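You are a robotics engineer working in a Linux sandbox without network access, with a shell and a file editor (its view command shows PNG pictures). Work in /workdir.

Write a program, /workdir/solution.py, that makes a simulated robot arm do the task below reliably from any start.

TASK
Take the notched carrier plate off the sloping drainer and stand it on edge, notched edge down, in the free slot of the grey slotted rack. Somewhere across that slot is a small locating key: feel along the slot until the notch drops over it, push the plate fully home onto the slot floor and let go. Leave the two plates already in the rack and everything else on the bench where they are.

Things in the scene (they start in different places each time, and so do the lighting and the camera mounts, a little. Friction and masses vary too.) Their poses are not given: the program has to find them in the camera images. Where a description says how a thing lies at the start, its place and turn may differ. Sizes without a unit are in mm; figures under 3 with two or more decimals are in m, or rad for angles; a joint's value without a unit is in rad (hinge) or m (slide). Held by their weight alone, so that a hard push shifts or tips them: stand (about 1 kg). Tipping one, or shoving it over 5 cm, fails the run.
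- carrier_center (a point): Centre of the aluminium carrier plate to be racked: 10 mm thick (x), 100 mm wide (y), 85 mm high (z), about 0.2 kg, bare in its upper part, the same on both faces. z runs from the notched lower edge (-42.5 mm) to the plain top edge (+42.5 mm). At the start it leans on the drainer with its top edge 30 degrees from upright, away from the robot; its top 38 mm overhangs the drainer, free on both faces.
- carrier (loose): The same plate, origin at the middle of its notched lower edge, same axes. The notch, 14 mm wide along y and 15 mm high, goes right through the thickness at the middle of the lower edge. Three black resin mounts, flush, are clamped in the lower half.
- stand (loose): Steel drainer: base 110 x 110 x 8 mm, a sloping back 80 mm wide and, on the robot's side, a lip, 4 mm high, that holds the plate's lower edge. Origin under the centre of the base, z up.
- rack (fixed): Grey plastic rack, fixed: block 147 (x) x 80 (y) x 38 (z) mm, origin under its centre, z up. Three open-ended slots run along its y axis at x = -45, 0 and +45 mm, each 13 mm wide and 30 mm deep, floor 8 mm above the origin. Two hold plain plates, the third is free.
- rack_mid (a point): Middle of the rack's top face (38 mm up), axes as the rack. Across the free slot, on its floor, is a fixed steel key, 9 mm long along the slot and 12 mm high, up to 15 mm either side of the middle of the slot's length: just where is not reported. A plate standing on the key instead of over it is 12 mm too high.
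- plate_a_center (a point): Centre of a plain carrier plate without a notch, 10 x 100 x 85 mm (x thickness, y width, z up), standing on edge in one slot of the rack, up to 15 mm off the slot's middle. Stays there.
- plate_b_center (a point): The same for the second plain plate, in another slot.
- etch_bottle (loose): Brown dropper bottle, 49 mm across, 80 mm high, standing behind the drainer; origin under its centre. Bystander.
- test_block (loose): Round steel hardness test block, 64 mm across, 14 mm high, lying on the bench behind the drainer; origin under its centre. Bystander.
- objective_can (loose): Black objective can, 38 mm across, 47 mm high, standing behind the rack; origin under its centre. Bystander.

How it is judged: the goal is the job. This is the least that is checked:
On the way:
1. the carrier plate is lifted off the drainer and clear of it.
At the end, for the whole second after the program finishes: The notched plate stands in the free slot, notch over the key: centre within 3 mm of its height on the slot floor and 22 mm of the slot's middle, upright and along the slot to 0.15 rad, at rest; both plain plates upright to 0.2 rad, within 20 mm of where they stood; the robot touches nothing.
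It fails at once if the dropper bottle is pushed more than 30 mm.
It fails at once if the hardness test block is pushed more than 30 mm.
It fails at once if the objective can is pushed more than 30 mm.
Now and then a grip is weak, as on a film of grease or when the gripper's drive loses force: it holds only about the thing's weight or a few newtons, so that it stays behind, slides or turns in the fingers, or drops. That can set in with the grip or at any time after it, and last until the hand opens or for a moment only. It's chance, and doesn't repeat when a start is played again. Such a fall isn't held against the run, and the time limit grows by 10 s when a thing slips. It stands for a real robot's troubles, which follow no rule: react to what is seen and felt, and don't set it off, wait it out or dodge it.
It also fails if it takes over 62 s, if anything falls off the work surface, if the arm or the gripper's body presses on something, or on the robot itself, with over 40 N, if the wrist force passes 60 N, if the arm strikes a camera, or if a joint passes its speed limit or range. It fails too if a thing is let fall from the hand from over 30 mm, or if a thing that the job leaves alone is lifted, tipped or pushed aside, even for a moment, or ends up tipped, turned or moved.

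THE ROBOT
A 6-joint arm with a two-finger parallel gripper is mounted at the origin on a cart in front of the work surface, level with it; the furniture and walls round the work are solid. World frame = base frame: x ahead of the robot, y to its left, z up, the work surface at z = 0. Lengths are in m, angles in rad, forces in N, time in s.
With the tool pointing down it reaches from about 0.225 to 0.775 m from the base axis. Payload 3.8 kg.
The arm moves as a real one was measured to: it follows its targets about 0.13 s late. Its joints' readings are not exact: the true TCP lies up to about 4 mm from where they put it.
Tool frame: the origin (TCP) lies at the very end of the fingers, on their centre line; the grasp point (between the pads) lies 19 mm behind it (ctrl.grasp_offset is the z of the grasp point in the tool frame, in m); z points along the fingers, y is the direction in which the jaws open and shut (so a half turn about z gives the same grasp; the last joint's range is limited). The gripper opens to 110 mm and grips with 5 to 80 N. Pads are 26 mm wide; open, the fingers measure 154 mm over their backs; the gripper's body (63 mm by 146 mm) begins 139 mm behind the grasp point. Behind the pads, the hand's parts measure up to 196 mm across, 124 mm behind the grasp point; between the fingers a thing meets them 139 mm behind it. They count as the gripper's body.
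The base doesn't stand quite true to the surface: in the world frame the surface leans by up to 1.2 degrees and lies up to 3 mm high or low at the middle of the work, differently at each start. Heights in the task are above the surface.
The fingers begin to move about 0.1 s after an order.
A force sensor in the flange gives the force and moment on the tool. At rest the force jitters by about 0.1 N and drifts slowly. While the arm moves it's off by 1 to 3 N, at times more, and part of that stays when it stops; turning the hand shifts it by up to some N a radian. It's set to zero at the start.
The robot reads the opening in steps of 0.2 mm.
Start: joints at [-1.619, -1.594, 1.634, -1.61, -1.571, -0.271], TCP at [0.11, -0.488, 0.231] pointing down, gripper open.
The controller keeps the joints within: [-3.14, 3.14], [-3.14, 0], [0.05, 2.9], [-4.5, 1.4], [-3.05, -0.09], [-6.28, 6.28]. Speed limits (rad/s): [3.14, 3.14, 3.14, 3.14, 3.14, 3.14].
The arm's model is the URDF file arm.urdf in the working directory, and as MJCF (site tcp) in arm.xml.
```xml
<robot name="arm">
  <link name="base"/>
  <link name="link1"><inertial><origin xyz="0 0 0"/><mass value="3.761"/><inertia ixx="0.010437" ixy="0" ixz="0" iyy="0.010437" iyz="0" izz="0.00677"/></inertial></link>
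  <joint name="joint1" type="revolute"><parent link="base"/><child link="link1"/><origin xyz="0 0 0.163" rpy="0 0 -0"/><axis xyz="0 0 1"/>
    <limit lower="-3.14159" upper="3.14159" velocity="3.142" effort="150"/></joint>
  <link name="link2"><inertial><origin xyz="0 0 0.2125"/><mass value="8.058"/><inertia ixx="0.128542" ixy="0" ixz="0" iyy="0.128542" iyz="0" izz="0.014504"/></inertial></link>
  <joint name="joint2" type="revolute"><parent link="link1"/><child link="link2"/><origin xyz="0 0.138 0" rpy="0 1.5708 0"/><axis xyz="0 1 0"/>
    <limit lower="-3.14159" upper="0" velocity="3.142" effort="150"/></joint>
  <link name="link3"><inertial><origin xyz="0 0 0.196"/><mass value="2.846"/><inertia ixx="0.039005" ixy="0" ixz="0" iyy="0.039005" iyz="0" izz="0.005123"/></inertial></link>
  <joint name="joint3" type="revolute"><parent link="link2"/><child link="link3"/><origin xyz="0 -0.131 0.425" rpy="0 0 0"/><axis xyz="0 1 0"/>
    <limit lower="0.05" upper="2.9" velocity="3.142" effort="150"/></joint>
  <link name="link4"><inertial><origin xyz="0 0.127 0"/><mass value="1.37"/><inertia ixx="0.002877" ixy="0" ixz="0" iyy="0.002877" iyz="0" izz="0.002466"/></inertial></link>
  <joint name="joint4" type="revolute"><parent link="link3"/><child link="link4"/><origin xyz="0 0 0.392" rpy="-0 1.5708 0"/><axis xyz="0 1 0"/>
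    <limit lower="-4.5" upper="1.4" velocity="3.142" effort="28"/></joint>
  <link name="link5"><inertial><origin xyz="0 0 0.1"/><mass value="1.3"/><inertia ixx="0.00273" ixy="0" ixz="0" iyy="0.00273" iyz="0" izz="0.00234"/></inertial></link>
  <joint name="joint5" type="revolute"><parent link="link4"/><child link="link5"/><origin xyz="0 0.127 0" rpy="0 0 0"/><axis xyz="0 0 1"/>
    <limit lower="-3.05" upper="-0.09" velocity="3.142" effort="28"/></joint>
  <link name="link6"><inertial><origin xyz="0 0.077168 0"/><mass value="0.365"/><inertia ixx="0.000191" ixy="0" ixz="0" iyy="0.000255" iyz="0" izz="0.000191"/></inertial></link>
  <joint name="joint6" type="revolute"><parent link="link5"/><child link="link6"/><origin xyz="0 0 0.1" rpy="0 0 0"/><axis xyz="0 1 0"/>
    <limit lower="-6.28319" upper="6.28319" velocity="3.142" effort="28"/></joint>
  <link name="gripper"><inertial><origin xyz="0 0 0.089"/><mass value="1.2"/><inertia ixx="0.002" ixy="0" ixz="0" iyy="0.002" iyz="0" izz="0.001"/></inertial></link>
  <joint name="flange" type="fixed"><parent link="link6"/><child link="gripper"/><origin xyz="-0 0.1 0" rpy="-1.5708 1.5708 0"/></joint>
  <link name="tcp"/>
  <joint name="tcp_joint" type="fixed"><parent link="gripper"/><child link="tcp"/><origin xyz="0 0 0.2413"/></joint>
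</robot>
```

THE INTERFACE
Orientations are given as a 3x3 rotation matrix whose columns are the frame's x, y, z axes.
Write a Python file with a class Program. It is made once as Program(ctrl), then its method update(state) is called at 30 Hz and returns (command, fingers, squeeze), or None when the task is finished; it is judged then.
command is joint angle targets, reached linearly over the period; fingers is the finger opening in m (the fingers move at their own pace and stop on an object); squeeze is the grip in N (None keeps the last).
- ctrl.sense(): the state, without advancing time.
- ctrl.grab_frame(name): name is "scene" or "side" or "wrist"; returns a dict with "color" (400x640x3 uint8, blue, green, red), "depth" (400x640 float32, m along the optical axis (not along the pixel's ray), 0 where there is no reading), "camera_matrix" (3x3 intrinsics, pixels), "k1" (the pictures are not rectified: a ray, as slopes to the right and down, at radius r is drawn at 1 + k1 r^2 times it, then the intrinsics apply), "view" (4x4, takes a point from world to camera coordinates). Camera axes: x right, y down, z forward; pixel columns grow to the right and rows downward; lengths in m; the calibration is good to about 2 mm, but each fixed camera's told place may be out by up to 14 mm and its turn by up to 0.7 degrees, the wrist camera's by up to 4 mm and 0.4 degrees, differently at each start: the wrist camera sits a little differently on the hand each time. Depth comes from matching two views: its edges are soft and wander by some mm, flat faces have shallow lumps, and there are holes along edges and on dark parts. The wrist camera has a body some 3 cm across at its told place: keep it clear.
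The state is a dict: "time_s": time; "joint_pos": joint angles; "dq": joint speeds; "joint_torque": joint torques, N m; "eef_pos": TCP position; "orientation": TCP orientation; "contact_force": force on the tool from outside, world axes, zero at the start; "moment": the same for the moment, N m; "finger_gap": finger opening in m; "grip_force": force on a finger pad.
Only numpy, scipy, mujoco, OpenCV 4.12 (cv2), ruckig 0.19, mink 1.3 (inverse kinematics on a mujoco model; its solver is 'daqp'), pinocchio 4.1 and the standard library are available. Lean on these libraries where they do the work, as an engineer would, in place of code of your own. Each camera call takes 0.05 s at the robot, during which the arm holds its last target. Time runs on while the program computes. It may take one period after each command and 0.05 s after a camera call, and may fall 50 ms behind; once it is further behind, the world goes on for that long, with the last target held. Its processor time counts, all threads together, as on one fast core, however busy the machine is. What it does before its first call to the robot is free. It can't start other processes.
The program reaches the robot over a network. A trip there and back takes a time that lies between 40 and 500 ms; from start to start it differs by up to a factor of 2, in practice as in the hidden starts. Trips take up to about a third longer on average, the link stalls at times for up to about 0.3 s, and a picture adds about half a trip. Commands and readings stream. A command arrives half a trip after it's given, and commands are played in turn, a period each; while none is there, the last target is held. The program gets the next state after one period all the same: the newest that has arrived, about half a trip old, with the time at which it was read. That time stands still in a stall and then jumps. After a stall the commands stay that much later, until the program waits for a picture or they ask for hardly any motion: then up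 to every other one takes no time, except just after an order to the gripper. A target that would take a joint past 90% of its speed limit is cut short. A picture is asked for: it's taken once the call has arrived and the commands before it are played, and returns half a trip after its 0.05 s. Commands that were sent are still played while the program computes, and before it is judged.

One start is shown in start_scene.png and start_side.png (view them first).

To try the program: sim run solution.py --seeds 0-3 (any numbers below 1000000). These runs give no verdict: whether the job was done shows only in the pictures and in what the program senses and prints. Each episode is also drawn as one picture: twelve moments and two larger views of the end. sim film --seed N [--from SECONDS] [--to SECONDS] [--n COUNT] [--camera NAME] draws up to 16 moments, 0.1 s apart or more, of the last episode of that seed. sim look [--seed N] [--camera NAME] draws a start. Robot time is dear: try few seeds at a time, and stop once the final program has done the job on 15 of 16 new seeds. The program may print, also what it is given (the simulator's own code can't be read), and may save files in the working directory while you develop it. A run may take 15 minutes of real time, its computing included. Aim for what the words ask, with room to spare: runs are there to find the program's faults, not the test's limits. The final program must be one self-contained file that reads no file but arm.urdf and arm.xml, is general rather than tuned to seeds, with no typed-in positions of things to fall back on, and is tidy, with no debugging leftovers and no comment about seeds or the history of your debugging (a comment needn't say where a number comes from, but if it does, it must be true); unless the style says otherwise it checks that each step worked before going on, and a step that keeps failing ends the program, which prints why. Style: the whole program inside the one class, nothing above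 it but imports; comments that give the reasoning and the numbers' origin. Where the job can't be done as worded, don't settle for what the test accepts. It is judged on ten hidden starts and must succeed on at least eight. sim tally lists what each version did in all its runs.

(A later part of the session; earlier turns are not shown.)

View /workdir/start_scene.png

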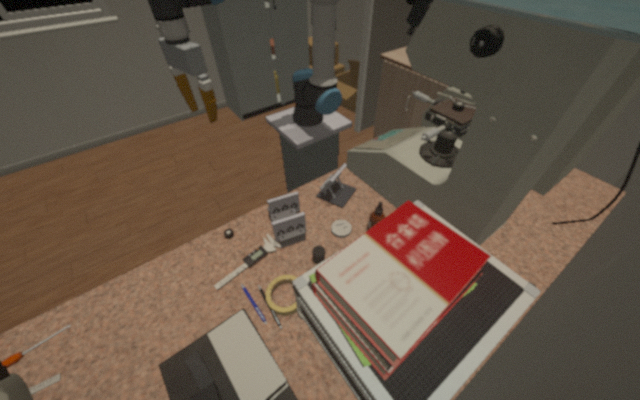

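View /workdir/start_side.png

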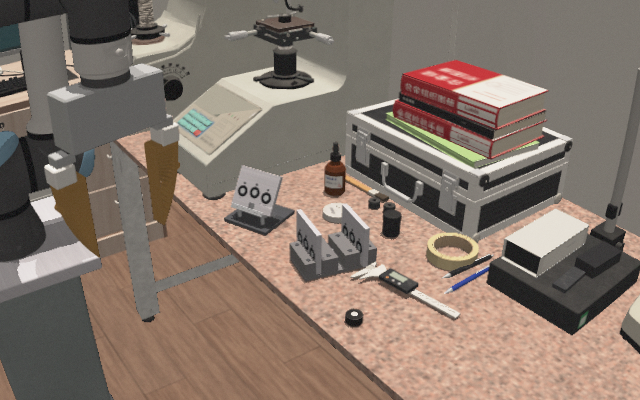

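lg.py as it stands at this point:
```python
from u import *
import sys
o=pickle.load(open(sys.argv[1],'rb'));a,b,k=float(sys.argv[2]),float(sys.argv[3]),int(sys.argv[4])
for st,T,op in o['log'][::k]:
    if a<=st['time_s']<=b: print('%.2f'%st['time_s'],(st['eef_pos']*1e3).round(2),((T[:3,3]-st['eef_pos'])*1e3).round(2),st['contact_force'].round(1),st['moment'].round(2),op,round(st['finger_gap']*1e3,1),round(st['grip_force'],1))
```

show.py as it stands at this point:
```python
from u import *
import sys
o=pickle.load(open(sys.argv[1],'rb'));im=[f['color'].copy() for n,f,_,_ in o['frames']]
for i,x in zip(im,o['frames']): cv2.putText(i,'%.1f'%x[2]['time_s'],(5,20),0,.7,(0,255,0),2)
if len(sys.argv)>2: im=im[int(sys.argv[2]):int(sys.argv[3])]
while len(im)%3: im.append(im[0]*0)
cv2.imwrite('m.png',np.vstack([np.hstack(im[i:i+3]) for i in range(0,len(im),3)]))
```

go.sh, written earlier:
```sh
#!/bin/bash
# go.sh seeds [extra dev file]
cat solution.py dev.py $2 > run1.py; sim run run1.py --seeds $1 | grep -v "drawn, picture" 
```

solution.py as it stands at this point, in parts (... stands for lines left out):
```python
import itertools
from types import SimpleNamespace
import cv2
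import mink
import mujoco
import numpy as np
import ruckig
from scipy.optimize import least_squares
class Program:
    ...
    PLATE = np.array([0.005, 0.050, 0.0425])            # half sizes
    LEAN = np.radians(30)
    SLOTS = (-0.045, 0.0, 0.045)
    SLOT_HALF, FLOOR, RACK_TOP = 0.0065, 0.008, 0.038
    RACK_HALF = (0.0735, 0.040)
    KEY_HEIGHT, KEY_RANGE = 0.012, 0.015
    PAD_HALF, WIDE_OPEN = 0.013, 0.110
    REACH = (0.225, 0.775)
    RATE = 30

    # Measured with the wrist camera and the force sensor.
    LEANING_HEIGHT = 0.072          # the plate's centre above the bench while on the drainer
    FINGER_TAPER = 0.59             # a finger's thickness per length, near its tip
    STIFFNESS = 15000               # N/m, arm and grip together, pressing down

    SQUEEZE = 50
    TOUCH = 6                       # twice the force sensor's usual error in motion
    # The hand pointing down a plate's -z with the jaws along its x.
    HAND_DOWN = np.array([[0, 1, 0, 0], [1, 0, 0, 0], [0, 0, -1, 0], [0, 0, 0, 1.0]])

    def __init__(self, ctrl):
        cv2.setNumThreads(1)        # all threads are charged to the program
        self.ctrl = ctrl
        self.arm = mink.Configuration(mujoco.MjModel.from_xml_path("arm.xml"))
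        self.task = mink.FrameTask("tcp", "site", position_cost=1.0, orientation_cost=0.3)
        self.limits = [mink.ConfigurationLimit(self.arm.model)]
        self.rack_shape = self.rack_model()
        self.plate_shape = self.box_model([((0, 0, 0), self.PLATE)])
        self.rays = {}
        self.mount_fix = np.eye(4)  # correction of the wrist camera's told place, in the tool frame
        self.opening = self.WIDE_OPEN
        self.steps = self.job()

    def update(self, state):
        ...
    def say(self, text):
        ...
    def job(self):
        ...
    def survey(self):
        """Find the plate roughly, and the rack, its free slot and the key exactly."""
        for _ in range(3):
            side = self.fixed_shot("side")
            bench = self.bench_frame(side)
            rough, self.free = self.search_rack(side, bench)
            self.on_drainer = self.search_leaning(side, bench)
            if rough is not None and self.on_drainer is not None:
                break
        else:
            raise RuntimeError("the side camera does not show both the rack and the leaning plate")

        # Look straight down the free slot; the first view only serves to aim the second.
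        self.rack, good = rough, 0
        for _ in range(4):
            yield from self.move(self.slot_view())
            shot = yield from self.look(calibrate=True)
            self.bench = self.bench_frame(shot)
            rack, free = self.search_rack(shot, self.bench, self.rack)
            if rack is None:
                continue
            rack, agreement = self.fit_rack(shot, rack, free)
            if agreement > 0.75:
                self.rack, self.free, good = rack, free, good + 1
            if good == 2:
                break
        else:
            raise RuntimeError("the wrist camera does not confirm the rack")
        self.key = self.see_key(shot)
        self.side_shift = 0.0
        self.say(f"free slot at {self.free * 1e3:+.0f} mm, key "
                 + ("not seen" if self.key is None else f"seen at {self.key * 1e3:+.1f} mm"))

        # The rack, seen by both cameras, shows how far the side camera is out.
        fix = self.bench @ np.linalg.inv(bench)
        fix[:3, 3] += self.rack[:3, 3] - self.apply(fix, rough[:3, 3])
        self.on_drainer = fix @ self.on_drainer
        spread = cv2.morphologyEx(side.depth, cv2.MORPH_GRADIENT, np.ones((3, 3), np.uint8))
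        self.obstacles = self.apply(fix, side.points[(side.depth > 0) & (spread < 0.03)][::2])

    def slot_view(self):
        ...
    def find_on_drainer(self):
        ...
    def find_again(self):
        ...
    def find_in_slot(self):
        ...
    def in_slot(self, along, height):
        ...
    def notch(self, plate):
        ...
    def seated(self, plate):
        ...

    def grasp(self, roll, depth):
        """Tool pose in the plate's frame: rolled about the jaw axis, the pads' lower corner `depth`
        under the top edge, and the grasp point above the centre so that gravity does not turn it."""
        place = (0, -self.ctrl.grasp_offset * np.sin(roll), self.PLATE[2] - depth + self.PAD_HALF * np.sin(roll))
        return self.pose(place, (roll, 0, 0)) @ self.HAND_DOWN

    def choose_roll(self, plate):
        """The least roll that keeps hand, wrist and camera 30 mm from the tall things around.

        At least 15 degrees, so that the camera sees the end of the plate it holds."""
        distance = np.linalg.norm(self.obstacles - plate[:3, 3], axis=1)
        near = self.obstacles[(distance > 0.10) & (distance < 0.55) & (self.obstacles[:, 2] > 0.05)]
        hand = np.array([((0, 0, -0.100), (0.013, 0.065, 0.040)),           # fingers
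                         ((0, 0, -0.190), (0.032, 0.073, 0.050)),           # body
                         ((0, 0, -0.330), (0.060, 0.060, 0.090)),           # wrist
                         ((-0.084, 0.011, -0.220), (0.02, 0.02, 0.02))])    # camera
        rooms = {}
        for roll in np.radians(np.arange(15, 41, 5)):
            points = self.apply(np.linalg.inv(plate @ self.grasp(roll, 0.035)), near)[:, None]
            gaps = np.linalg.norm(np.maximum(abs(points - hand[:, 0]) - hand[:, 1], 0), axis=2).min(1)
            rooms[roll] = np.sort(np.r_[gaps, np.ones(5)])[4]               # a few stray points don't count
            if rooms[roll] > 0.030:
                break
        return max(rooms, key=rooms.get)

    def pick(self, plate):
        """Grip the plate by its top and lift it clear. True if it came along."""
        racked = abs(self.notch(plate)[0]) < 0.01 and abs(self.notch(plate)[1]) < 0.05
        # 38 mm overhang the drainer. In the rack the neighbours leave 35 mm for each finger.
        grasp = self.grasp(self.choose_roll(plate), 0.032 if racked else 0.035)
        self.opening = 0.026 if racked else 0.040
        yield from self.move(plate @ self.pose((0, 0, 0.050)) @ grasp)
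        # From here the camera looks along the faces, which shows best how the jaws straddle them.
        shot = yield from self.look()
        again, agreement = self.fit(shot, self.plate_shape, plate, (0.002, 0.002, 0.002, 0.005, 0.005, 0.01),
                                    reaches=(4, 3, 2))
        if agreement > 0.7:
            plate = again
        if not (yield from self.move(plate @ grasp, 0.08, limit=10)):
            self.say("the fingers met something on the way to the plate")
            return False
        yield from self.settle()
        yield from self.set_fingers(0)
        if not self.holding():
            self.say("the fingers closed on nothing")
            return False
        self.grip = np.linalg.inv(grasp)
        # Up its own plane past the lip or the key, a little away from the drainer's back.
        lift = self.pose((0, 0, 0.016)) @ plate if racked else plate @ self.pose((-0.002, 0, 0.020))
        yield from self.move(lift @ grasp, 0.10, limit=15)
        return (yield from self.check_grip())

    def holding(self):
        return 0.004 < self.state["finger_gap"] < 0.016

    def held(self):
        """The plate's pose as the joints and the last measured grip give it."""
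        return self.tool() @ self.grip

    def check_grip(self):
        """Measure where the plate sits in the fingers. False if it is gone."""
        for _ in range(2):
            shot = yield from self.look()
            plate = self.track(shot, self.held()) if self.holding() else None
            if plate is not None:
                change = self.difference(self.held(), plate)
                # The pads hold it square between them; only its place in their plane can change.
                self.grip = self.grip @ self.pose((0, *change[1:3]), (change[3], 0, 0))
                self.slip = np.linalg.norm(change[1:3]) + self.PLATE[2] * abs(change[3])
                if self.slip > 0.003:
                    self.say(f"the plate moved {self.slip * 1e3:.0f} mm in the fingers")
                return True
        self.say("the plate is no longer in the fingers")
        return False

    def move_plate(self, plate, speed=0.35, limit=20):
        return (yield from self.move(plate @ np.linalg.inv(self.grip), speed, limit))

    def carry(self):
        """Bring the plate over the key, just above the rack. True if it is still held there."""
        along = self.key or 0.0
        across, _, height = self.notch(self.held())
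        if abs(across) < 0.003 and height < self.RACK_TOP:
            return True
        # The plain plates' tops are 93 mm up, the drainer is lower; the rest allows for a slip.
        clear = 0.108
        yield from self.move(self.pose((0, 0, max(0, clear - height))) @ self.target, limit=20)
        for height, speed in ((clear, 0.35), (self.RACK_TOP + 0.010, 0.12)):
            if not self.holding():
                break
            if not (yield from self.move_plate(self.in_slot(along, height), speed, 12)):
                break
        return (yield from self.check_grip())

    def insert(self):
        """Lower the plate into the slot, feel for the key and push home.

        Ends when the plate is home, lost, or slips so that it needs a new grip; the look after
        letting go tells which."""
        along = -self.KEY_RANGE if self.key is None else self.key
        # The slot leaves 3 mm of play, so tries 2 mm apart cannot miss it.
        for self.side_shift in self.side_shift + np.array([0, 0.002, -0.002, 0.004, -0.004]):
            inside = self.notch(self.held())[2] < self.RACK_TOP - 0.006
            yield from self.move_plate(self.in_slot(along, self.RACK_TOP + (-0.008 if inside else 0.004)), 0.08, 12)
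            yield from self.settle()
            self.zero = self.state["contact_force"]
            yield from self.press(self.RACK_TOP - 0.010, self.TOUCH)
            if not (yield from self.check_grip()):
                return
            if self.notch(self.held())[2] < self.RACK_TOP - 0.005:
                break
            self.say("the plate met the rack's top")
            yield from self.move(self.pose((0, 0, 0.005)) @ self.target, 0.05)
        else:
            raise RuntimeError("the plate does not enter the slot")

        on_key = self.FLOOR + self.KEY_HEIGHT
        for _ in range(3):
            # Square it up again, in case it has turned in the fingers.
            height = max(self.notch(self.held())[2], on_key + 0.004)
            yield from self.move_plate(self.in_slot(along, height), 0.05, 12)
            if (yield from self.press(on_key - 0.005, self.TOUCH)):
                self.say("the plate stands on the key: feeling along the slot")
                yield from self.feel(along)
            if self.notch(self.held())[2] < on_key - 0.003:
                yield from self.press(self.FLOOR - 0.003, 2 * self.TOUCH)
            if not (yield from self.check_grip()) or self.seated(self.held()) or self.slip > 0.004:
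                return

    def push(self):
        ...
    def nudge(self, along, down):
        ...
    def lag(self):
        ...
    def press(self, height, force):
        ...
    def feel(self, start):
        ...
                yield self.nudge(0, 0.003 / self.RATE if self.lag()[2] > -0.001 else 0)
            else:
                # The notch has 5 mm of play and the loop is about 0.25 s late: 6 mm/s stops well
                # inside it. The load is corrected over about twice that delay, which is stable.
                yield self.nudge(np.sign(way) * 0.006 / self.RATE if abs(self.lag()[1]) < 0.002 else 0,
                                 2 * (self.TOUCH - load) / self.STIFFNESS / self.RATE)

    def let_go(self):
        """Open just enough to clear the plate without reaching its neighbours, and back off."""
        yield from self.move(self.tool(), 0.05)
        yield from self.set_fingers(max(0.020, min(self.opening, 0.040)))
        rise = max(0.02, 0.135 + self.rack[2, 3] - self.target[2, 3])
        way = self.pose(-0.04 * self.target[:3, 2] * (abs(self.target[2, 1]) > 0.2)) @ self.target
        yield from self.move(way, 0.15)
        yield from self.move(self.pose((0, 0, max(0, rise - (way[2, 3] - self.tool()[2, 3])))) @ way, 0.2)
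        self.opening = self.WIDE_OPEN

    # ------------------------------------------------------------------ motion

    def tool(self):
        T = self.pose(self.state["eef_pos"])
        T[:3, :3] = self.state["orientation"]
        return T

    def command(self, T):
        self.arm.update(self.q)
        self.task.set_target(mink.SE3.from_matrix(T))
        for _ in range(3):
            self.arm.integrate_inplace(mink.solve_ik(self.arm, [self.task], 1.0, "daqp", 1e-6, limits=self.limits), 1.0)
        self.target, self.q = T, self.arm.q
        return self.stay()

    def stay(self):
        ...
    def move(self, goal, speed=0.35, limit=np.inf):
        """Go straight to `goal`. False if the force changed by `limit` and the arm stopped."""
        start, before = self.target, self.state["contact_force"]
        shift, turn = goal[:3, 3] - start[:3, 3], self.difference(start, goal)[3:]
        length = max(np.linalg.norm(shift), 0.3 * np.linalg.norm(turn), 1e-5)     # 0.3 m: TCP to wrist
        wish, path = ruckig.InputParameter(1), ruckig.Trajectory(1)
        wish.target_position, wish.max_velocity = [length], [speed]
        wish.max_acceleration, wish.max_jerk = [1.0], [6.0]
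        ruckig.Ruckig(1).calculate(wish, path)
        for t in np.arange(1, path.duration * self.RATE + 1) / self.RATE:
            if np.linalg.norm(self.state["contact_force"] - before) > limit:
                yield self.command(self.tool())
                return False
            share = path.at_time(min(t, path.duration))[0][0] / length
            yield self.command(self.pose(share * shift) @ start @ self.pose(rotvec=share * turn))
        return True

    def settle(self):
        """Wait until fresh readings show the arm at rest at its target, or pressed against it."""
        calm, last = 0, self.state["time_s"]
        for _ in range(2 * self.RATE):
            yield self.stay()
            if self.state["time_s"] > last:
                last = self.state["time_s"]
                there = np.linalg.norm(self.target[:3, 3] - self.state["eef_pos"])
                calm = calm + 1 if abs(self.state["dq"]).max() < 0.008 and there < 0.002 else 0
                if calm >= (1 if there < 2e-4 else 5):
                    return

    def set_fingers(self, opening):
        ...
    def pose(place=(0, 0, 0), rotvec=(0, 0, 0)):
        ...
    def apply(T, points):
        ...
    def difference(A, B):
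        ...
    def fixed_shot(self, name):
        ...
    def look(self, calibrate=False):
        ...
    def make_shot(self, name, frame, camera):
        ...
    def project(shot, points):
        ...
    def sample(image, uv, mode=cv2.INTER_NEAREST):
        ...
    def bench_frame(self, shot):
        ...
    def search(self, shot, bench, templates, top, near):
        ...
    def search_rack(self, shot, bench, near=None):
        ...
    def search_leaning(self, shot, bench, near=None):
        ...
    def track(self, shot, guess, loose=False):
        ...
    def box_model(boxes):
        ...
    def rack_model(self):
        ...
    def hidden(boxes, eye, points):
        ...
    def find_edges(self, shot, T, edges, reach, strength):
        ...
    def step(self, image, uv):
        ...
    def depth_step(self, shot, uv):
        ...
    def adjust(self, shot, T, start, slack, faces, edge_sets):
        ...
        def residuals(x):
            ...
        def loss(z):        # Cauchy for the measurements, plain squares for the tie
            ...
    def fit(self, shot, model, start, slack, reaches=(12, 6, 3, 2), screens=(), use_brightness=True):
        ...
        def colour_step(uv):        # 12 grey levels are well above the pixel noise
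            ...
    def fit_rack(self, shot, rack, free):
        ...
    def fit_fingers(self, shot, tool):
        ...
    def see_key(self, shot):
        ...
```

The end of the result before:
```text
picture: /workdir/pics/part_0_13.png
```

```bash
cd /workdir; python - <<'E'
s=open('solution.py').read()
def between(a,b,new):
    global s
    i=s.index(a);j=s.index(b,i);s=s[:i]+new+s[j:]
between('    def choose_roll','    def pick','''    def choose_roll(self, plate):
        """The roll that keeps hand, wrist and camera off the tall things around, and the elbow bent.

        15 degrees is preferred: the camera then sees the end of the plate it holds."""
        distance = np.linalg.norm(self.obstacles - plate[:3, 3], axis=1)
        near = self.obstacles[(distance > 0.10) & (distance < 0.55) & (self.obstacles[:, 2] > 0.05)]
        hand = np.array([((0, 0, -0.100), (0.013, 0.065, 0.040)),           # fingers
                         ((0, 0, -0.190), (0.032, 0.073, 0.050)),           # body
                         ((0, 0, -0.330), (0.060, 0.060, 0.090)),           # wrist
                         ((-0.084, 0.011, -0.220), (0.02, 0.02, 0.02))])    # camera
        merits = {}
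        for roll in np.radians([15, 20, 10, 25, 5, 30, 0, 35, -5, 40, -10]):
            grasp = self.grasp(roll, 0.035)
            points = self.apply(np.linalg.inv(plate @ grasp), near)[:, None]
            gaps = np.linalg.norm(np.maximum(abs(points - hand[:, 0]) - hand[:, 1], 0), axis=2).min(1)
            room = np.sort(np.r_[gaps, np.ones(5)])[4]                      # a few stray points don't count
            elbow = self.solve(plate @ self.pose((0, 0, self.APPROACH)) @ grasp, self.q, 20)[2]
            # Enough is 30 mm of room and 0.4 rad; room weighs more, since the approach may fall a little short.
            merits[roll] = 3 * min(room / 0.030, 1) + min(elbow / 0.4, 1)
            if merits[roll] == 4:
                break
        return max(merits, key=merits.get)

''')
between('    def pick','    def holding','''    def pick(self, plate):
        """Grip the plate by its top and lift it clear. False, with the plate left there, if that fails."""
        across, along, _ = self.notch(plate)
        racked = abs(across) < 0.01 and abs(along) < 0.05
        # 38 mm overhang the drainer. In the rack the neighbours leave 35 mm for each finger.
        grasp = self.grasp(self.choose_roll(plate), 0.032 if racked else 0.035)
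        self.grip = np.linalg.inv(grasp)
        self.opening = 0.026 if racked else 0.040
        yield from self.move_plate(plate @ self.pose((0, 0, self.APPROACH)))
        # From here the camera looks along the faces, which shows best how the jaws straddle them.
        shot = yield from self.look()
        again, agreement = self.fit(shot, self.plate_shape, plate, (0.002, 0.002, 0.002, 0.005, 0.005, 0.01),
                                    reaches=(4, 3, 2))
        if agreement > 0.7:
            plate = again
        if not (yield from self.move_plate(plate, 0.08, 10)):
            self.say("the fingers met something on the way to the plate")
            return False
        yield from self.settle()
        yield from self.set_fingers(0)
        if not self.holding():
            self.say("the fingers closed on nothing")
            return False
        # Up its own plane past the lip or the key, a little away from the drainer's back.
        lift = self.pose((0, 0, 0.016)) @ plate if racked else plate @ self.pose((-0.002, 0, 0.020))
        yield from self.move_plate(lift, 0.10, 15)
        if not (yield from self.check_grip()):
            return False
        if self.slip > 0.004 or self.state["grip_force"] < self.SQUEEZE / 2:
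            self.say("the grip is weak: putting the plate back to grip it anew")
            yield from self.move_plate(plate @ self.pose((0, 0, 0.001)), 0.04, 8)
            yield from self.settle()
            return False
        return True

''')
between('    def check_grip','    def move_plate','''    def check_grip(self):
        """Measure where the plate sits in the fingers. False if it is gone."""
        self.slip = 0.0
        for _ in range(2):
            shot = yield from self.look()
            if not self.holding():
                self.say("the plate is no longer in the fingers")
                return False
            plate = self.track(shot, self.held())
            if plate is not None:
                change = self.difference(self.held(), plate)
                # The pads hold it square between them; only its place in their plane can change.
                self.grip = self.grip @ self.pose((0, *change[1:3]), (change[3], 0, 0))
                self.slip = np.linalg.norm(change[1:3]) + self.PLATE[2] * abs(change[3])
                if self.slip > 0.003:
                    self.say(f"the plate moved {self.slip * 1e3:.0f} mm in the fingers")
                return True
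        self.say("the plate is felt but not seen in the fingers: going on by touch")
        return True

''')
between('    def carry','    def insert','''    def carry(self):
        """Bring the plate over the key, just above the rack. True if it is still held there."""
        plate = self.held()
        across, along, _ = self.notch(plate)
        if abs(across) < 0.01 and abs(along) < 0.05:
            return True
        # Stand it upright as it rises, which also draws the arm in. The plain plates' tops are
        # 93 mm up and the drainer is lower; the other 15 mm allow for a slip.
        clear, key = 0.108, self.key or 0.0
        foot = self.apply(np.linalg.inv(self.bench) @ plate, (0, 0, -self.PLATE[2]))
        upright = self.bench @ self.pose((*foot[:2], clear + self.PLATE[2]), (0, 0, np.arctan2(-plate[0, 1], plate[1, 1])))
        for goal, speed in ((upright, 0.35), (self.in_slot(key, clear), 0.35),
                            (self.in_slot(key, self.RACK_TOP + 0.012), 0.12)):
            if not self.holding():
                break
            if not (yield from self.move_plate(goal, speed, 15)):
                raise RuntimeError("the plate struck something on its way to the rack")
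        return (yield from self.check_grip())

''')
between('    def let_go','    # ------------------------------------------------------------------ motion','''    def let_go(self):
        """Take the load off, open just enough to free the plate, and rise off its top edge."""
        yield from self.move(self.tool(), 0.05)
        yield from self.set_fingers(max(0.020, self.opening))
        depth = self.PLATE[2] - np.linalg.inv(self.grip)[2, 3] + self.PAD_HALF / 2
        yield from self.move_plate(self.target @ self.grip @ self.pose((0, 0, max(depth + 0.008, self.APPROACH))), 0.15)
        yield from self.settle()
        self.opening = self.WIDE_OPEN

''')
between('    def command','    def stay','''    def solve(self, T, q, rounds):
        self.arm.update(q)
        self.task.set_target(mink.SE3.from_matrix(T))
        for _ in range(rounds):
            self.arm.integrate_inplace(mink.solve_ik(self.arm, [self.task], 1.0, "daqp", 1e-6, limits=self.limits), 1.0)
        return self.arm.q

    def command(self, T):
        self.target, self.q = T, self.solve(T, self.q, 3)
        return self.stay()

''')
between('        for t in np.arange(1, path.duration','    def settle','''        t = 0.0
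        while t < path.duration:
            if np.linalg.norm(self.state["contact_force"] - before) > limit:
                yield self.command(self.tool())
                return False
            # Near full stretch the joints race: slow the clock to keep them at half their limit.
            dt = 1 / self.RATE
            for _ in range(3):
                share = path.at_time(min(t + dt, path.duration))[0][0] / length
                T = self.pose(share * shift) @ start @ self.pose(rotvec=share * turn)
                q = self.solve(T, self.q, 3)
                pace = abs(q - self.q).max() * self.RATE / 1.6
                if pace < 1.05:
                    break
                dt /= pace
            t += max(dt, 0.1 / self.RATE)
            self.target, self.q = T, self.q + (q - self.q) / max(1, pace / 1.05)
            yield self.stay()
        return True

''')
s=s.replace('''    SQUEEZE = 50
''','''    SQUEEZE = 50
    APPROACH = 0.043                # puts the fingertips 8 mm above the plate they are to grip
''')
s=s.replace('''        self.side_shift = 0.0
''','').replace('''        self.opening = self.WIDE_OPEN
        self.steps''','''        self.side_shift = 0.0       # correction across the slot, learnt by touch
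        self.opening = self.WIDE_OPEN
        self.steps''')
open('solution.py','w').write(s)
E
cat > drop.py <<'E'

Dev = Program
class Program(Dev):
    """development only: opens the fingers part of the way across"""
    t0 = None; dropped = False
    def carry(self):
        if self.t0 is None:
            self.t0 = self.state['time_s']; self.delay = np.random.default_rng().uniform(.3, 2.6)
        return (yield from super().carry())
    def stay(self):
        q, o, f = super().stay()
        if self.t0 is not None and 0 < self.state['time_s'] - self.t0 - self.delay < .4:
            if not self.dropped: print('   DROP', round(self.delay,2), self.notch(self.held()))
            self.dropped = True; o = .0115
        return q, o, f
E
./go.sh 10,14,20,21,22,23 drop.py
```

View /workdir/pics/part_0_13.png

```text
seed 10: ran (32.46 s, 0.12 s of it while the program computed)
  peaks (forces smoothed over 0.04 s; joint_speed as a share of its limit): {'wrist_N': 17.05, 'joint_speed': 0.51}
  printed:
      3.1 s  free slot at +45 mm, key seen at -4.7 mm
       roll 10.0 plate [ 0.5807 -0.272   0.0719] yaw 11.0
       8.7 grip slip 0.4 notch [-30.1 146.5  53.6] F  shift 0.0
       DROP 0.67 [-0.03    0.1465  0.0679]
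     11.0 s  the plate is no longer in the fingers
       final notch [-41.  143.8  36.4] [-0.1286  0.6085  0.3835]
       roll -5.0 plate [ 0.5802 -0.2705  0.0722] yaw 11.0
       18.9 grip slip 0.7 notch [-32.1 147.1  55.3] F  shift 0.0
       22.2 grip slip 0.3 notch [-0.1 -4.5 49.6] F  shift 0.0
       24.8 grip slip 0.3 notch [-0.2 -4.6 27.9] F [0.2 0.2 0.3] shift 0.0
       28.2 grip slip 0.4 notch [ 0.5 -4.4  8.1] F [-1.   3.8 10.8] shift 0.0
       final notch [-0.6 -3.9  8.5] [0.0039 0.0105 0.003 ]
     31.0 s  the plate stands on the slot floor
    d/r18491086.pkl
seed 14: ran (38.17 s, 0.07 s of it while the program computed)
  peaks (forces smoothed over 0.04 s; joint_speed as a share of its limit): {'wrist_N': 19.09, 'joint_speed': 0.42}
  printed:
      3.0 s  free slot at -45 mm, key seen at +2.3 mm
       roll 5.0 plate [ 0.5716 -0.2653  0.0698] yaw 21.0
      7.8 s  the plate moved 20 mm in the fingers
       7.8 grip slip 20.5 notch [ 98.8 145.6  37.1] F  shift 0.0
      7.8 s  the grip is weak: putting the plate back to grip it anew
       final notch [101.2 143.   34.4] [-0.0433  0.5181  0.1573]
       roll 5.0 plate [ 0.5716 -0.2654  0.0698] yaw 21.0
       14.8 grip slip 0.9 notch [108.5 144.1  53.3] F  shift 0.0
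       DROP 0.7 [0.1082 0.1444 0.0686]
     17.2 s  the plate is no longer in the fingers
       final notch [ 97.7 145.   36.4] [-0.0502  0.6014  0.1583]
       roll 5.0 plate [ 0.5706 -0.263   0.0699] yaw 21.0
       25.0 grip slip 0.5 notch [106.8 146.4  55.1] F  shift 0.0
       28.4 grip slip 1.1 notch [-0.1  2.8 50.2] F  shift 0.0
       31.1 grip slip 1.6 notch [-0.1  2.  26.8] F [0.3 0.3 0.5] shift 0.0
       34.2 grip slip 0.7 notch [0.3 2.  8.3] F [-1.4  6.9 13.6] shift 0.0
       final notch [-0.4  2.5  9. ] [-0.0014  0.0048 -0.0006]
     36.7 s  the plate stands on the slot floor
    d/r18491947.pkl
seed 20: ran (32.72 s, 0.12 s of it while the program computed)
  peaks (forces smoothed over 0.04 s; joint_speed as a share of its limit): {'wrist_N': 17.77, 'joint_speed': 0.46}
  printed:
      3.2 s  free slot at +0 mm, key seen at +6.3 mm
       roll 15.0 plate [ 0.4681 -0.2603  0.0698] yaw -24.0
       8.4 grip slip 0.5 notch [-74.2 166.7  52.4] F  shift 0.0
       DROP 0.71 [-0.0743  0.1667  0.0663]
     10.9 s  the plate is no longer in the fingers
       final notch [-86.4 170.8  35.8] [ 0.1249  0.6202 -0.4109]
       roll 15.0 plate [ 0.467  -0.2608  0.0698] yaw -24.0
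       18.9 grip slip 0.8 notch [-76.5 167.   54.6] F  shift 0.0
       22.2 grip slip 0.2 notch [-0.1  6.3 49.7] F  shift 0.0
       25.2 grip slip 0.7 notch [-0.1  6.9 28.2] F [-0.2  0.6 -0.1] shift 0.0
       28.6 grip slip 0.3 notch [0.1 5.8 8.6] F [-1.3 -0.6 11.1] shift 0.0
       final notch [-0.9  6.3  8.4] [0.0027 0.0079 0.0109]
     31.2 s  the plate stands on the slot floor
    d/r18486472.pkl
seed 21: ran (15.22 s, 0.07 s of it while the program computed)
  peaks (forces smoothed over 0.04 s; joint_speed as a share of its limit): {'wrist_N': 3.12, 'joint_speed': 0.4}
  printed:
      3.2 s  free slot at +0 mm, key seen at +14.0 mm
       roll 15.0 plate [ 0.5031 -0.2057  0.0718] yaw 11.0
       8.4 grip slip 0.6 notch [-140.8  158.5   53. ] F  shift 0.0
       DROP 2.39 [-0.0004  0.0142  0.1075]
     11.7 s  the plate is no longer in the fingers
       final notch [-1.1 11.1  8.3] [-0.0115  0.0038  0.0172]
     13.8 s  the plate stands on the slot floor
    d/r18475889.pkl
seed 22: ran (17.62 s, 0.07 s of it while the program computed)
  peaks (forces smoothed over 0.04 s; joint_speed as a share of its limit): {'wrist_N': 2.65, 'joint_speed': 0.49}
  printed:
      3.3 s  free slot at +45 mm, key seen at -13.5 mm
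       roll 15.0 plate [ 0.4687 -0.2438  0.0693] yaw -7.0
       9.1 grip slip 0.3 notch [-126.6  192.4   53.1] F  shift 0.0
       DROP 1.85 [-0.0708  0.1016  0.1082]
     12.5 s  the plate is no longer in the fingers
    Giving up: the plate is nowhere it can be picked up.
    d/r18492940.pkl
seed 23: ran (33.37 s, 0.12 s of it while the program computed)
  peaks (forces smoothed over 0.04 s; joint_speed as a share of its limit): {'wrist_N': 18.5, 'joint_speed': 0.41}
  printed:
      3.4 s  free slot at +0 mm, key seen at +7.3 mm
       roll 15.0 plate [ 0.4638 -0.2635  0.0721] yaw 12.0
       9.1 grip slip 0.2 notch [-160.8   93.8   52.6] F  shift 0.0
       DROP 1.28 [-0.1611  0.0935  0.1061]
     11.6 s  the plate is no longer in the fingers
       final notch [-168.1   83.4   35.1] [-0.1413  0.5967  0.4302]
       roll 15.0 plate [ 0.4653 -0.27    0.0722] yaw 12.0
       19.8 grip slip 0.1 notch [-159.3   87.3   54.1] F  shift 0.0
       23.3 grip slip 0.4 notch [-0.1  7.  50. ] F  shift 0.0
       25.9 grip slip 0.4 notch [-0.2  7.4 27.7] F [-0.2  0.1  0.4] shift 0.0
       29.4 grip slip 0.2 notch [0.1 7.4 8.3] F [-3.   0.9 11.4] shift 0.0
       final notch [-1.2  7.7  8.6] [0.0036 0.0048 0.0077]
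     31.9 s  the plate stands on the slot floor
    d/r18510980.pkl
6 run
```

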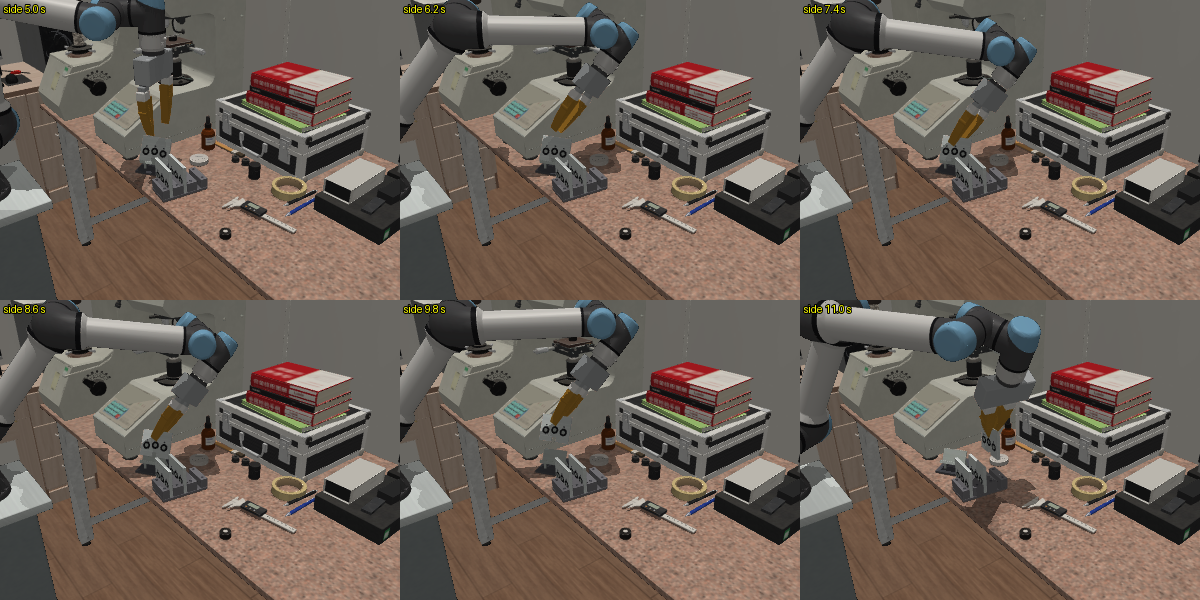

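```bash
cd /workdir; python lg.py d/r18491947.pkl 6.7 8 2; python show.py d/r18492940.pkl 5 12; ls -t pics | head -8
```

View /workdir/m.png

```text
6.74 [ 574.15 -261.97   78.72] [-0.09 -0.06 -0.22] [-0.4  0.6  0.4] [ 0.27 -1.25  0.02] 0.04 40.1 0.0
6.81 [ 574.09 -262.     78.58] [-0.03 -0.02 -0.08] [-0.5  0.6  0.4] [ 0.27 -1.26 -0.02] 0 40.1 0.0
6.88 [ 574.07 -262.02   78.54] [-0.01 -0.01 -0.03] [-0.5  0.5  0.5] [ 0.27 -1.25 -0.  ] 0 40.1 0.0
6.94 [ 574.06 -262.02   78.51] [-0.   -0.   -0.01] [-0.6  0.2  0.5] [ 0.27 -1.26 -0.01] 0 38.4 0.0
7.01 [ 574.06 -262.02   78.51] [-0.  0. -0.] [-0.7  0.3  0.3] [ 0.27 -1.26  0.01] 0 20.2 0.0
7.08 [ 574.09 -262.     78.51] [-0.01 -0.01  0.03] [-0.5  0.5  0.3] [ 0.33 -1.31 -0.02] 0 7.9 50.0
7.14 [ 574.09 -262.01   78.51] [0.34 0.15 0.91] [-0.4  0.3  0.4] [ 0.29 -1.3  -0.02] 0 7.9 50.0
7.21 [ 574.09 -261.99   78.51] [1.59 0.67 4.03] [-0.4  0.  -0.1] [ 0.29 -1.35  0.  ] 0 7.9 50.0
7.28 [ 574.14 -261.86   78.69] [3.5  1.37 8.69] [-0.6 -0.3 -1.8] [ 0.3  -1.53  0.01] 0 9.1 15.0
7.34 [ 574.64 -261.6    79.93] [ 4.99  1.96 12.4 ] [-0.8  0.2 -1.7] [ 0.38 -1.65 -0.02] 0 9.4 11.1
7.41 [ 575.87 -261.1    82.91] [ 5.14  2.04 12.84] [ 0.2 -0.1 -1.6] [ 0.41 -1.74 -0.02] 0 9.4 10.9
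7.47 [ 577.65 -260.4    87.15] [3.8  1.54 9.7 ] [-0.1  0.4 -1.3] [ 0.43 -1.73 -0.01] 0 9.4 10.9
7.54 [ 579.45 -259.72   91.43] [2.03 0.86 5.48] [-0.2  0.5 -0.6] [ 0.42 -1.68 -0.02] 0 9.1 10.9
7.61 [ 580.72 -259.24   94.51] [0.76 0.38 2.4 ] [-0.3  0.6 -0.7] [ 0.39 -1.63 -0.02] 0 8.9 10.9
7.62 [ 580.92 -259.15   95.01] [0.56 0.3  1.9 ] [-0.3  0.5 -0.9] [ 0.41 -1.61  0.  ] 0 8.9 10.9
7.74 [ 581.47 -258.87   96.53] [0.01 0.01 0.39] [-0.   0.  -1.4] [ 0.38 -1.62  0.01] 0 8.6 10.9
7.81 [ 581.51 -258.84   96.72] [-0.04 -0.02  0.2 ] [ 0.  -0.  -1.4] [ 0.35 -1.62  0.03] 0 8.6 10.9
7.99 [ 581.54 -258.82   96.81] [ 0.   -0.03  0.08] [ 0.1 -0.1 -1.3] [ 0.33 -1.64  0.03] 0 8.6 10.9
film_33_23.png
film_33_22.png
film_33_21.png
film_33_20.png
film_33_14.png
film_33_10.png
part_0_13.png
film_27_17.png
```

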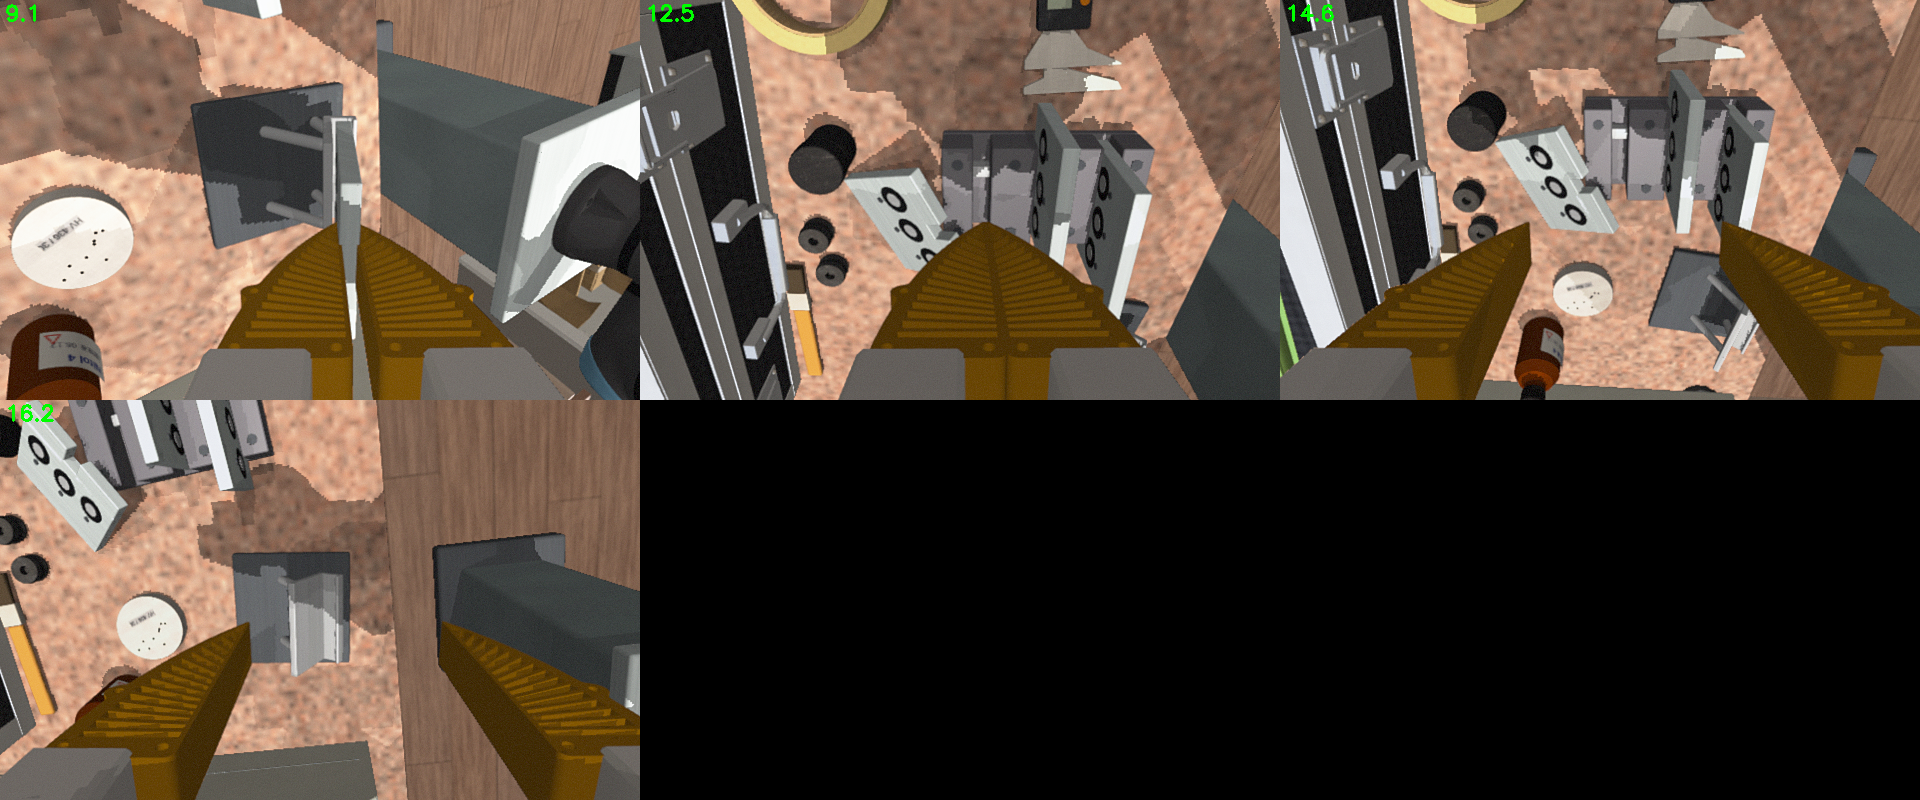

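```bash
cd /workdir; python - <<'E'
s=open('solution.py').read()
def rep(a,b):
    global s
    assert s.count(a)==1,a
    s=s.replace(a,b)
rep('''                # The pads hold it square between them; only its place in their plane can change.
                self.grip = self.grip @ self.pose((0, *change[1:3]), (change[3], 0, 0))
                self.slip = np.linalg.norm(change[1:3]) + self.PLATE[2] * abs(change[3])
''','''                self.slip = np.linalg.norm(change[1:3]) + self.PLATE[2] * abs(change[3])
                if self.slip < 0.002:       # within this view's scatter: average it in
                    change *= 0.4
                # The pads hold it square between them; only its place in their plane can change.
                self.grip = self.grip @ self.pose((0, *change[1:3]), (change[3], 0, 0))
''')
rep('''the other 15 mm allow for a slip.
        clear, key = 0.108, self.key or 0.0''','''the other 25 mm allow for a slip.
        clear, key = 0.118, self.key or 0.0''')
rep('''            if not self.holding():
                break
            if not (yield from self.move_plate(goal, speed, 15)):
                raise RuntimeError("the plate struck something on its way to the rack")
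''','''            arrived = yield from self.move_plate(goal, speed, 15)
            if not self.holding():
                break
            if not arrived:
                raise RuntimeError("the plate struck something on its way to the rack")
''')
rep('''        """Go straight to `goal`. False if the force changed by `limit` and the arm stopped."""
        start, before = self.target, self.state["contact_force"]
''','''        """Go straight to `goal`. Stops, returning False, if the force changes by `limit` or the plate is lost."""
        start, before, carrying = self.target, self.state["contact_force"], self.opening == 0 and self.holding()
''')
rep('''                yield self.command(self.tool())
                return False
''','''                yield self.command(self.tool())
                return False
            if carrying and not self.holding():
                return False
''')
rep('''        for self.side_shift in self.side_shift + np.array([0, 0.002, -0.002, 0.004, -0.004]):
''','''        for side_shift in self.side_shift + np.array([0, 0.002, -0.002, 0.004, -0.004]):
            self.side_shift = side_shift
''')
rep('''        clear, key = 0.118, self.key or 0.0''','''        clear, key = 0.118, self.first_place()''')
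rep('''        along = -self.KEY_RANGE if self.key is None else self.key
''','''        along = self.first_place()
''')
rep('''    def insert(self):''','''    def first_place(self):
        """Where along the slot to start: at the key if it was seen, else at one end of its range."""
        return -self.KEY_RANGE if self.key is None else self.key

    def insert(self):''')
open('solution.py','w').write(s)
E
cat > f1.py <<'E'

Dev = Program
class Program(Dev):
    def survey(self):
        yield from super().survey()
        k = self.key
        self.key = None if abs(k) > .011 or k > .005 else k + (.007 if k < 0 else -.007)
        self.side_shift = .003 if k < 0 else 0
        print('   TEST key', self.key, 'shift', self.side_shift)
E
./go.sh 0,1,4,6,8 f1.py
```

```text
seed 0: ran (25.86 s, 0.12 s of it while the program computed)
  peaks (forces smoothed over 0.04 s; joint_speed as a share of its limit): {'wrist_N': 15.76, 'joint_speed': 0.44}
  printed:
      3.3 s  free slot at +45 mm, key seen at -15.0 mm
       TEST key None shift 0.003
       roll 15.0 plate [ 0.4825 -0.2609  0.0739] yaw -6.0
       8.5 grip slip 0.4 notch [-178.9  108.4   54. ] F  shift 3.0
       12.1 grip slip 0.3 notch [  2.9 -15.   49.8] F  shift 3.0
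       13.9 grip slip 0.1 notch [  3.  -15.1  38.5] F [-2.1  0.   5.5] shift 3.0
     13.9 s  the plate met the rack's top
       15.8 grip slip 0.2 notch [  5.  -15.   38.5] F [-1.7  0.1  6.2] shift 5.0
     15.8 s  the plate met the rack's top
       18.6 grip slip 0.2 notch [  0.8 -15.   27.8] F [-0.4  0.1  0.7] shift 1.0
       21.7 grip slip 0.2 notch [  1.1 -15.1   8.4] F [-3.4  0.5 11.3] shift 1.0
       final notch [ -0.3 -14.8   8.5] [0.0136 0.0155 0.0147]
     24.3 s  the plate stands on the slot floor
    d/r18606695.pkl
seed 1: ran (36.8 s, 0.12 s of it while the program computed)
  peaks (forces smoothed over 0.04 s; joint_speed as a share of its limit): {'wrist_N': 11.9, 'joint_speed': 0.43}
  printed:
      2.8 s  free slot at -45 mm, key seen at -2.5 mm
       TEST key 0.004500000000000023 shift 0.003
       roll 15.0 plate [ 0.4694 -0.2226  0.0713] yaw -16.0
       8.0 grip slip 0.6 notch [ 56.6 208.8  53.2] F  shift 3.0
       11.4 grip slip 0.5 notch [ 2.9  4.4 49.9] F  shift 3.0
       13.0 grip slip 0.2 notch [ 3.   4.5 38.9] F [-1.   1.7  7.3] shift 3.0
     13.0 s  the plate met the rack's top
       14.8 grip slip 0.2 notch [ 5.   4.4 38.9] F [-1.  -0.   7.2] shift 5.0
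     14.8 s  the plate met the rack's top
       17.5 grip slip 0.2 notch [ 0.9  4.5 27.9] F [ 0.3 -0.4  0.5] shift 1.0
     18.7 s  the plate stands on the key: feeling along the slot
       22.7 grip slip 1.0 notch [ 0.9 -0.4 17.2] F [-0.  -0.   0.5] shift 1.0
     23.8 s  the plate stands on the key: feeling along the slot
       28.0 grip slip 0.4 notch [ 0.9 -1.  16.8] F [ 0.3 -0.1  0.6] shift 1.0
     29.2 s  the plate stands on the key: feeling along the slot
       33.1 grip slip 0.5 notch [ 0.9 -1.2 17.1] F [-0.3 -0.3  0.7] shift 1.0
       final notch [ 0.3 -3.5  9. ] [-0.002   0.0095  0.0058]
     35.4 s  the plate stands on the slot floor
    d/r18615189.pkl
seed 4: ran (31.23 s, 0.05 s of it while the program computed)
  peaks (forces smoothed over 0.04 s; joint_speed as a share of its limit): {'wrist_N': 22.46, 'joint_speed': 0.49}
  printed:
      3.1 s  free slot at +0 mm, key seen at +11.0 mm
       TEST key None shift 0
       roll 15.0 plate [ 0.5085 -0.2764  0.0735] yaw -8.0
       8.1 grip slip 1.0 notch [-49.7 131.5  53.6] F  shift 0.0
       11.4 grip slip 0.6 notch [ -0.2 -14.8  50. ] F  shift 0.0
       13.8 grip slip 0.5 notch [ -0.1 -14.9  28. ] F [ 0.1 -0.1  0.1] shift 0.0
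     15.3 s  the plate stands on the key: feeling along the slot
       20.7 grip slip 0.2 notch [-0.1 10.5 17.2] F [-0.1 -0.1  0.1] shift 0.0
     21.9 s  the plate stands on the key: feeling along the slot
       24.0 grip slip 0.9 notch [-0.4 11.2 17.1] F [-0.4 -0.4  0.1] shift 0.0
     25.3 s  the plate stands on the key: feeling along the slot
       27.5 grip slip 0.6 notch [-0.6 10.8 17.2] F [-0.1 -0.2  0.6] shift 0.0
       final notch [-1.7 12.5  8.6] [0.0041 0.0108 0.0097]
     29.8 s  the plate stands on the slot floor
    d/r18611354.pkl
seed 6: ran (47.54 s, 0.05 s of it while the program computed)
  peaks (forces smoothed over 0.04 s; joint_speed as a share of its limit): {'wrist_N': 15.63, 'joint_speed': 0.41}
  printed:
      3.3 s  free slot at +0 mm, key seen at +5.8 mm
       TEST key None shift 0
       roll 15.0 plate [ 0.4584 -0.2501  0.0744] yaw -21.0
       8.6 grip slip 0.2 notch [-75.4 156.3  53.4] F  shift 0.0
       12.1 grip slip 0.5 notch [ -0.1 -14.9  49.9] F  shift 0.0
       14.9 grip slip 0.2 notch [ -0.1 -15.   27.9] F [ 0.2 -0.3  0.7] shift 0.0
     18.6 s  the plate moved 11 mm in the fingers
       18.6 grip slip 11.3 notch [  0.2 -15.   19.4] F [-0.6 -1.8 10.5] shift 0.0
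       final notch [ -3.1 -14.4  15.8] [0.2925 0.0373 0.0055]
       roll 15.0 plate [ 0.5049 -0.4331  0.058 ] yaw -4.0
       24.9 grip slip 0.6 notch [ -1.8 -14.3  32.6] F [-0.1 -0.2  1.7] shift 0.0
       28.5 grip slip 0.4 notch [ -0.1 -15.   27.9] F [-0.3  0.  -0.3] shift 0.0
     30.3 s  the plate stands on the key: feeling along the slot
       35.4 grip slip 0.5 notch [-0.1  6.  17.5] F [-0.2  0.5 -0.1] shift 0.0
     36.7 s  the plate stands on the key: feeling along the slot
       39.6 grip slip 0.3 notch [-0.4  6.6 17.5] F [-0.8 -0.   0.2] shift 0.0
     40.9 s  the plate stands on the key: feeling along the slot
       43.6 grip slip 0.2 notch [-0.5  6.4 17.5] F [-0.  -0.1  0.2] shift 0.0
       final notch [0.5 6.9 8.9] [0.0019 0.0109 0.0035]
     46.0 s  the plate stands on the slot floor
    d/r18628916.pkl
seed 8: ran (38.38 s, 0.1 s of it while the program computed)
  peaks (forces smoothed over 0.04 s; joint_speed as a share of its limit): {'wrist_N': 13.96, 'joint_speed': 0.51}
  printed:
      3.4 s  free slot at +45 mm, key seen at -6.7 mm
       TEST key 0.00025000000000001844 shift 0.003
       roll 15.0 plate [ 0.5737 -0.2575  0.0692] yaw 8.0
       8.4 grip slip 0.5 notch [-31.2 157.7  53.8] F  shift 3.0
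       11.9 grip slip 0.5 notch [ 2.9  0.3 50. ] F  shift 3.0
       13.7 grip slip 0.3 notch [ 3.1  0.2 38.7] F [-0.7  1.3  5.6] shift 3.0
     13.7 s  the plate met the rack's top
       16.0 grip slip 0.5 notch [ 5.   0.2 38.8] F [-1.1  1.7  5.8] shift 5.0
     16.0 s  the plate met the rack's top
       18.8 grip slip 0.6 notch [ 0.9  0.5 28. ] F [-0.3  0.4  0. ] shift 1.0
     20.3 s  the plate stands on the key: feeling along the slot
       24.1 grip slip 0.5 notch [ 0.9 -5.3 17.2] F [ 0.  -0.   0.3] shift 1.0
     25.3 s  the plate stands on the key: feeling along the slot
       29.4 grip slip 0.5 notch [ 0.9 -5.2 17. ] F [-0.1  0.  -0.1] shift 1.0
     30.9 s  the plate stands on the key: feeling along the slot
       34.6 grip slip 0.3 notch [ 0.9 -5.6 17.2] F [0.3 0.3 0.1] shift 1.0
       final notch [-0.5 -6.4  8.7] [0.0029 0.0192 0.008 ]
     36.9 s  the plate stands on the slot floor
    d/r18634114.pkl
5 run
```

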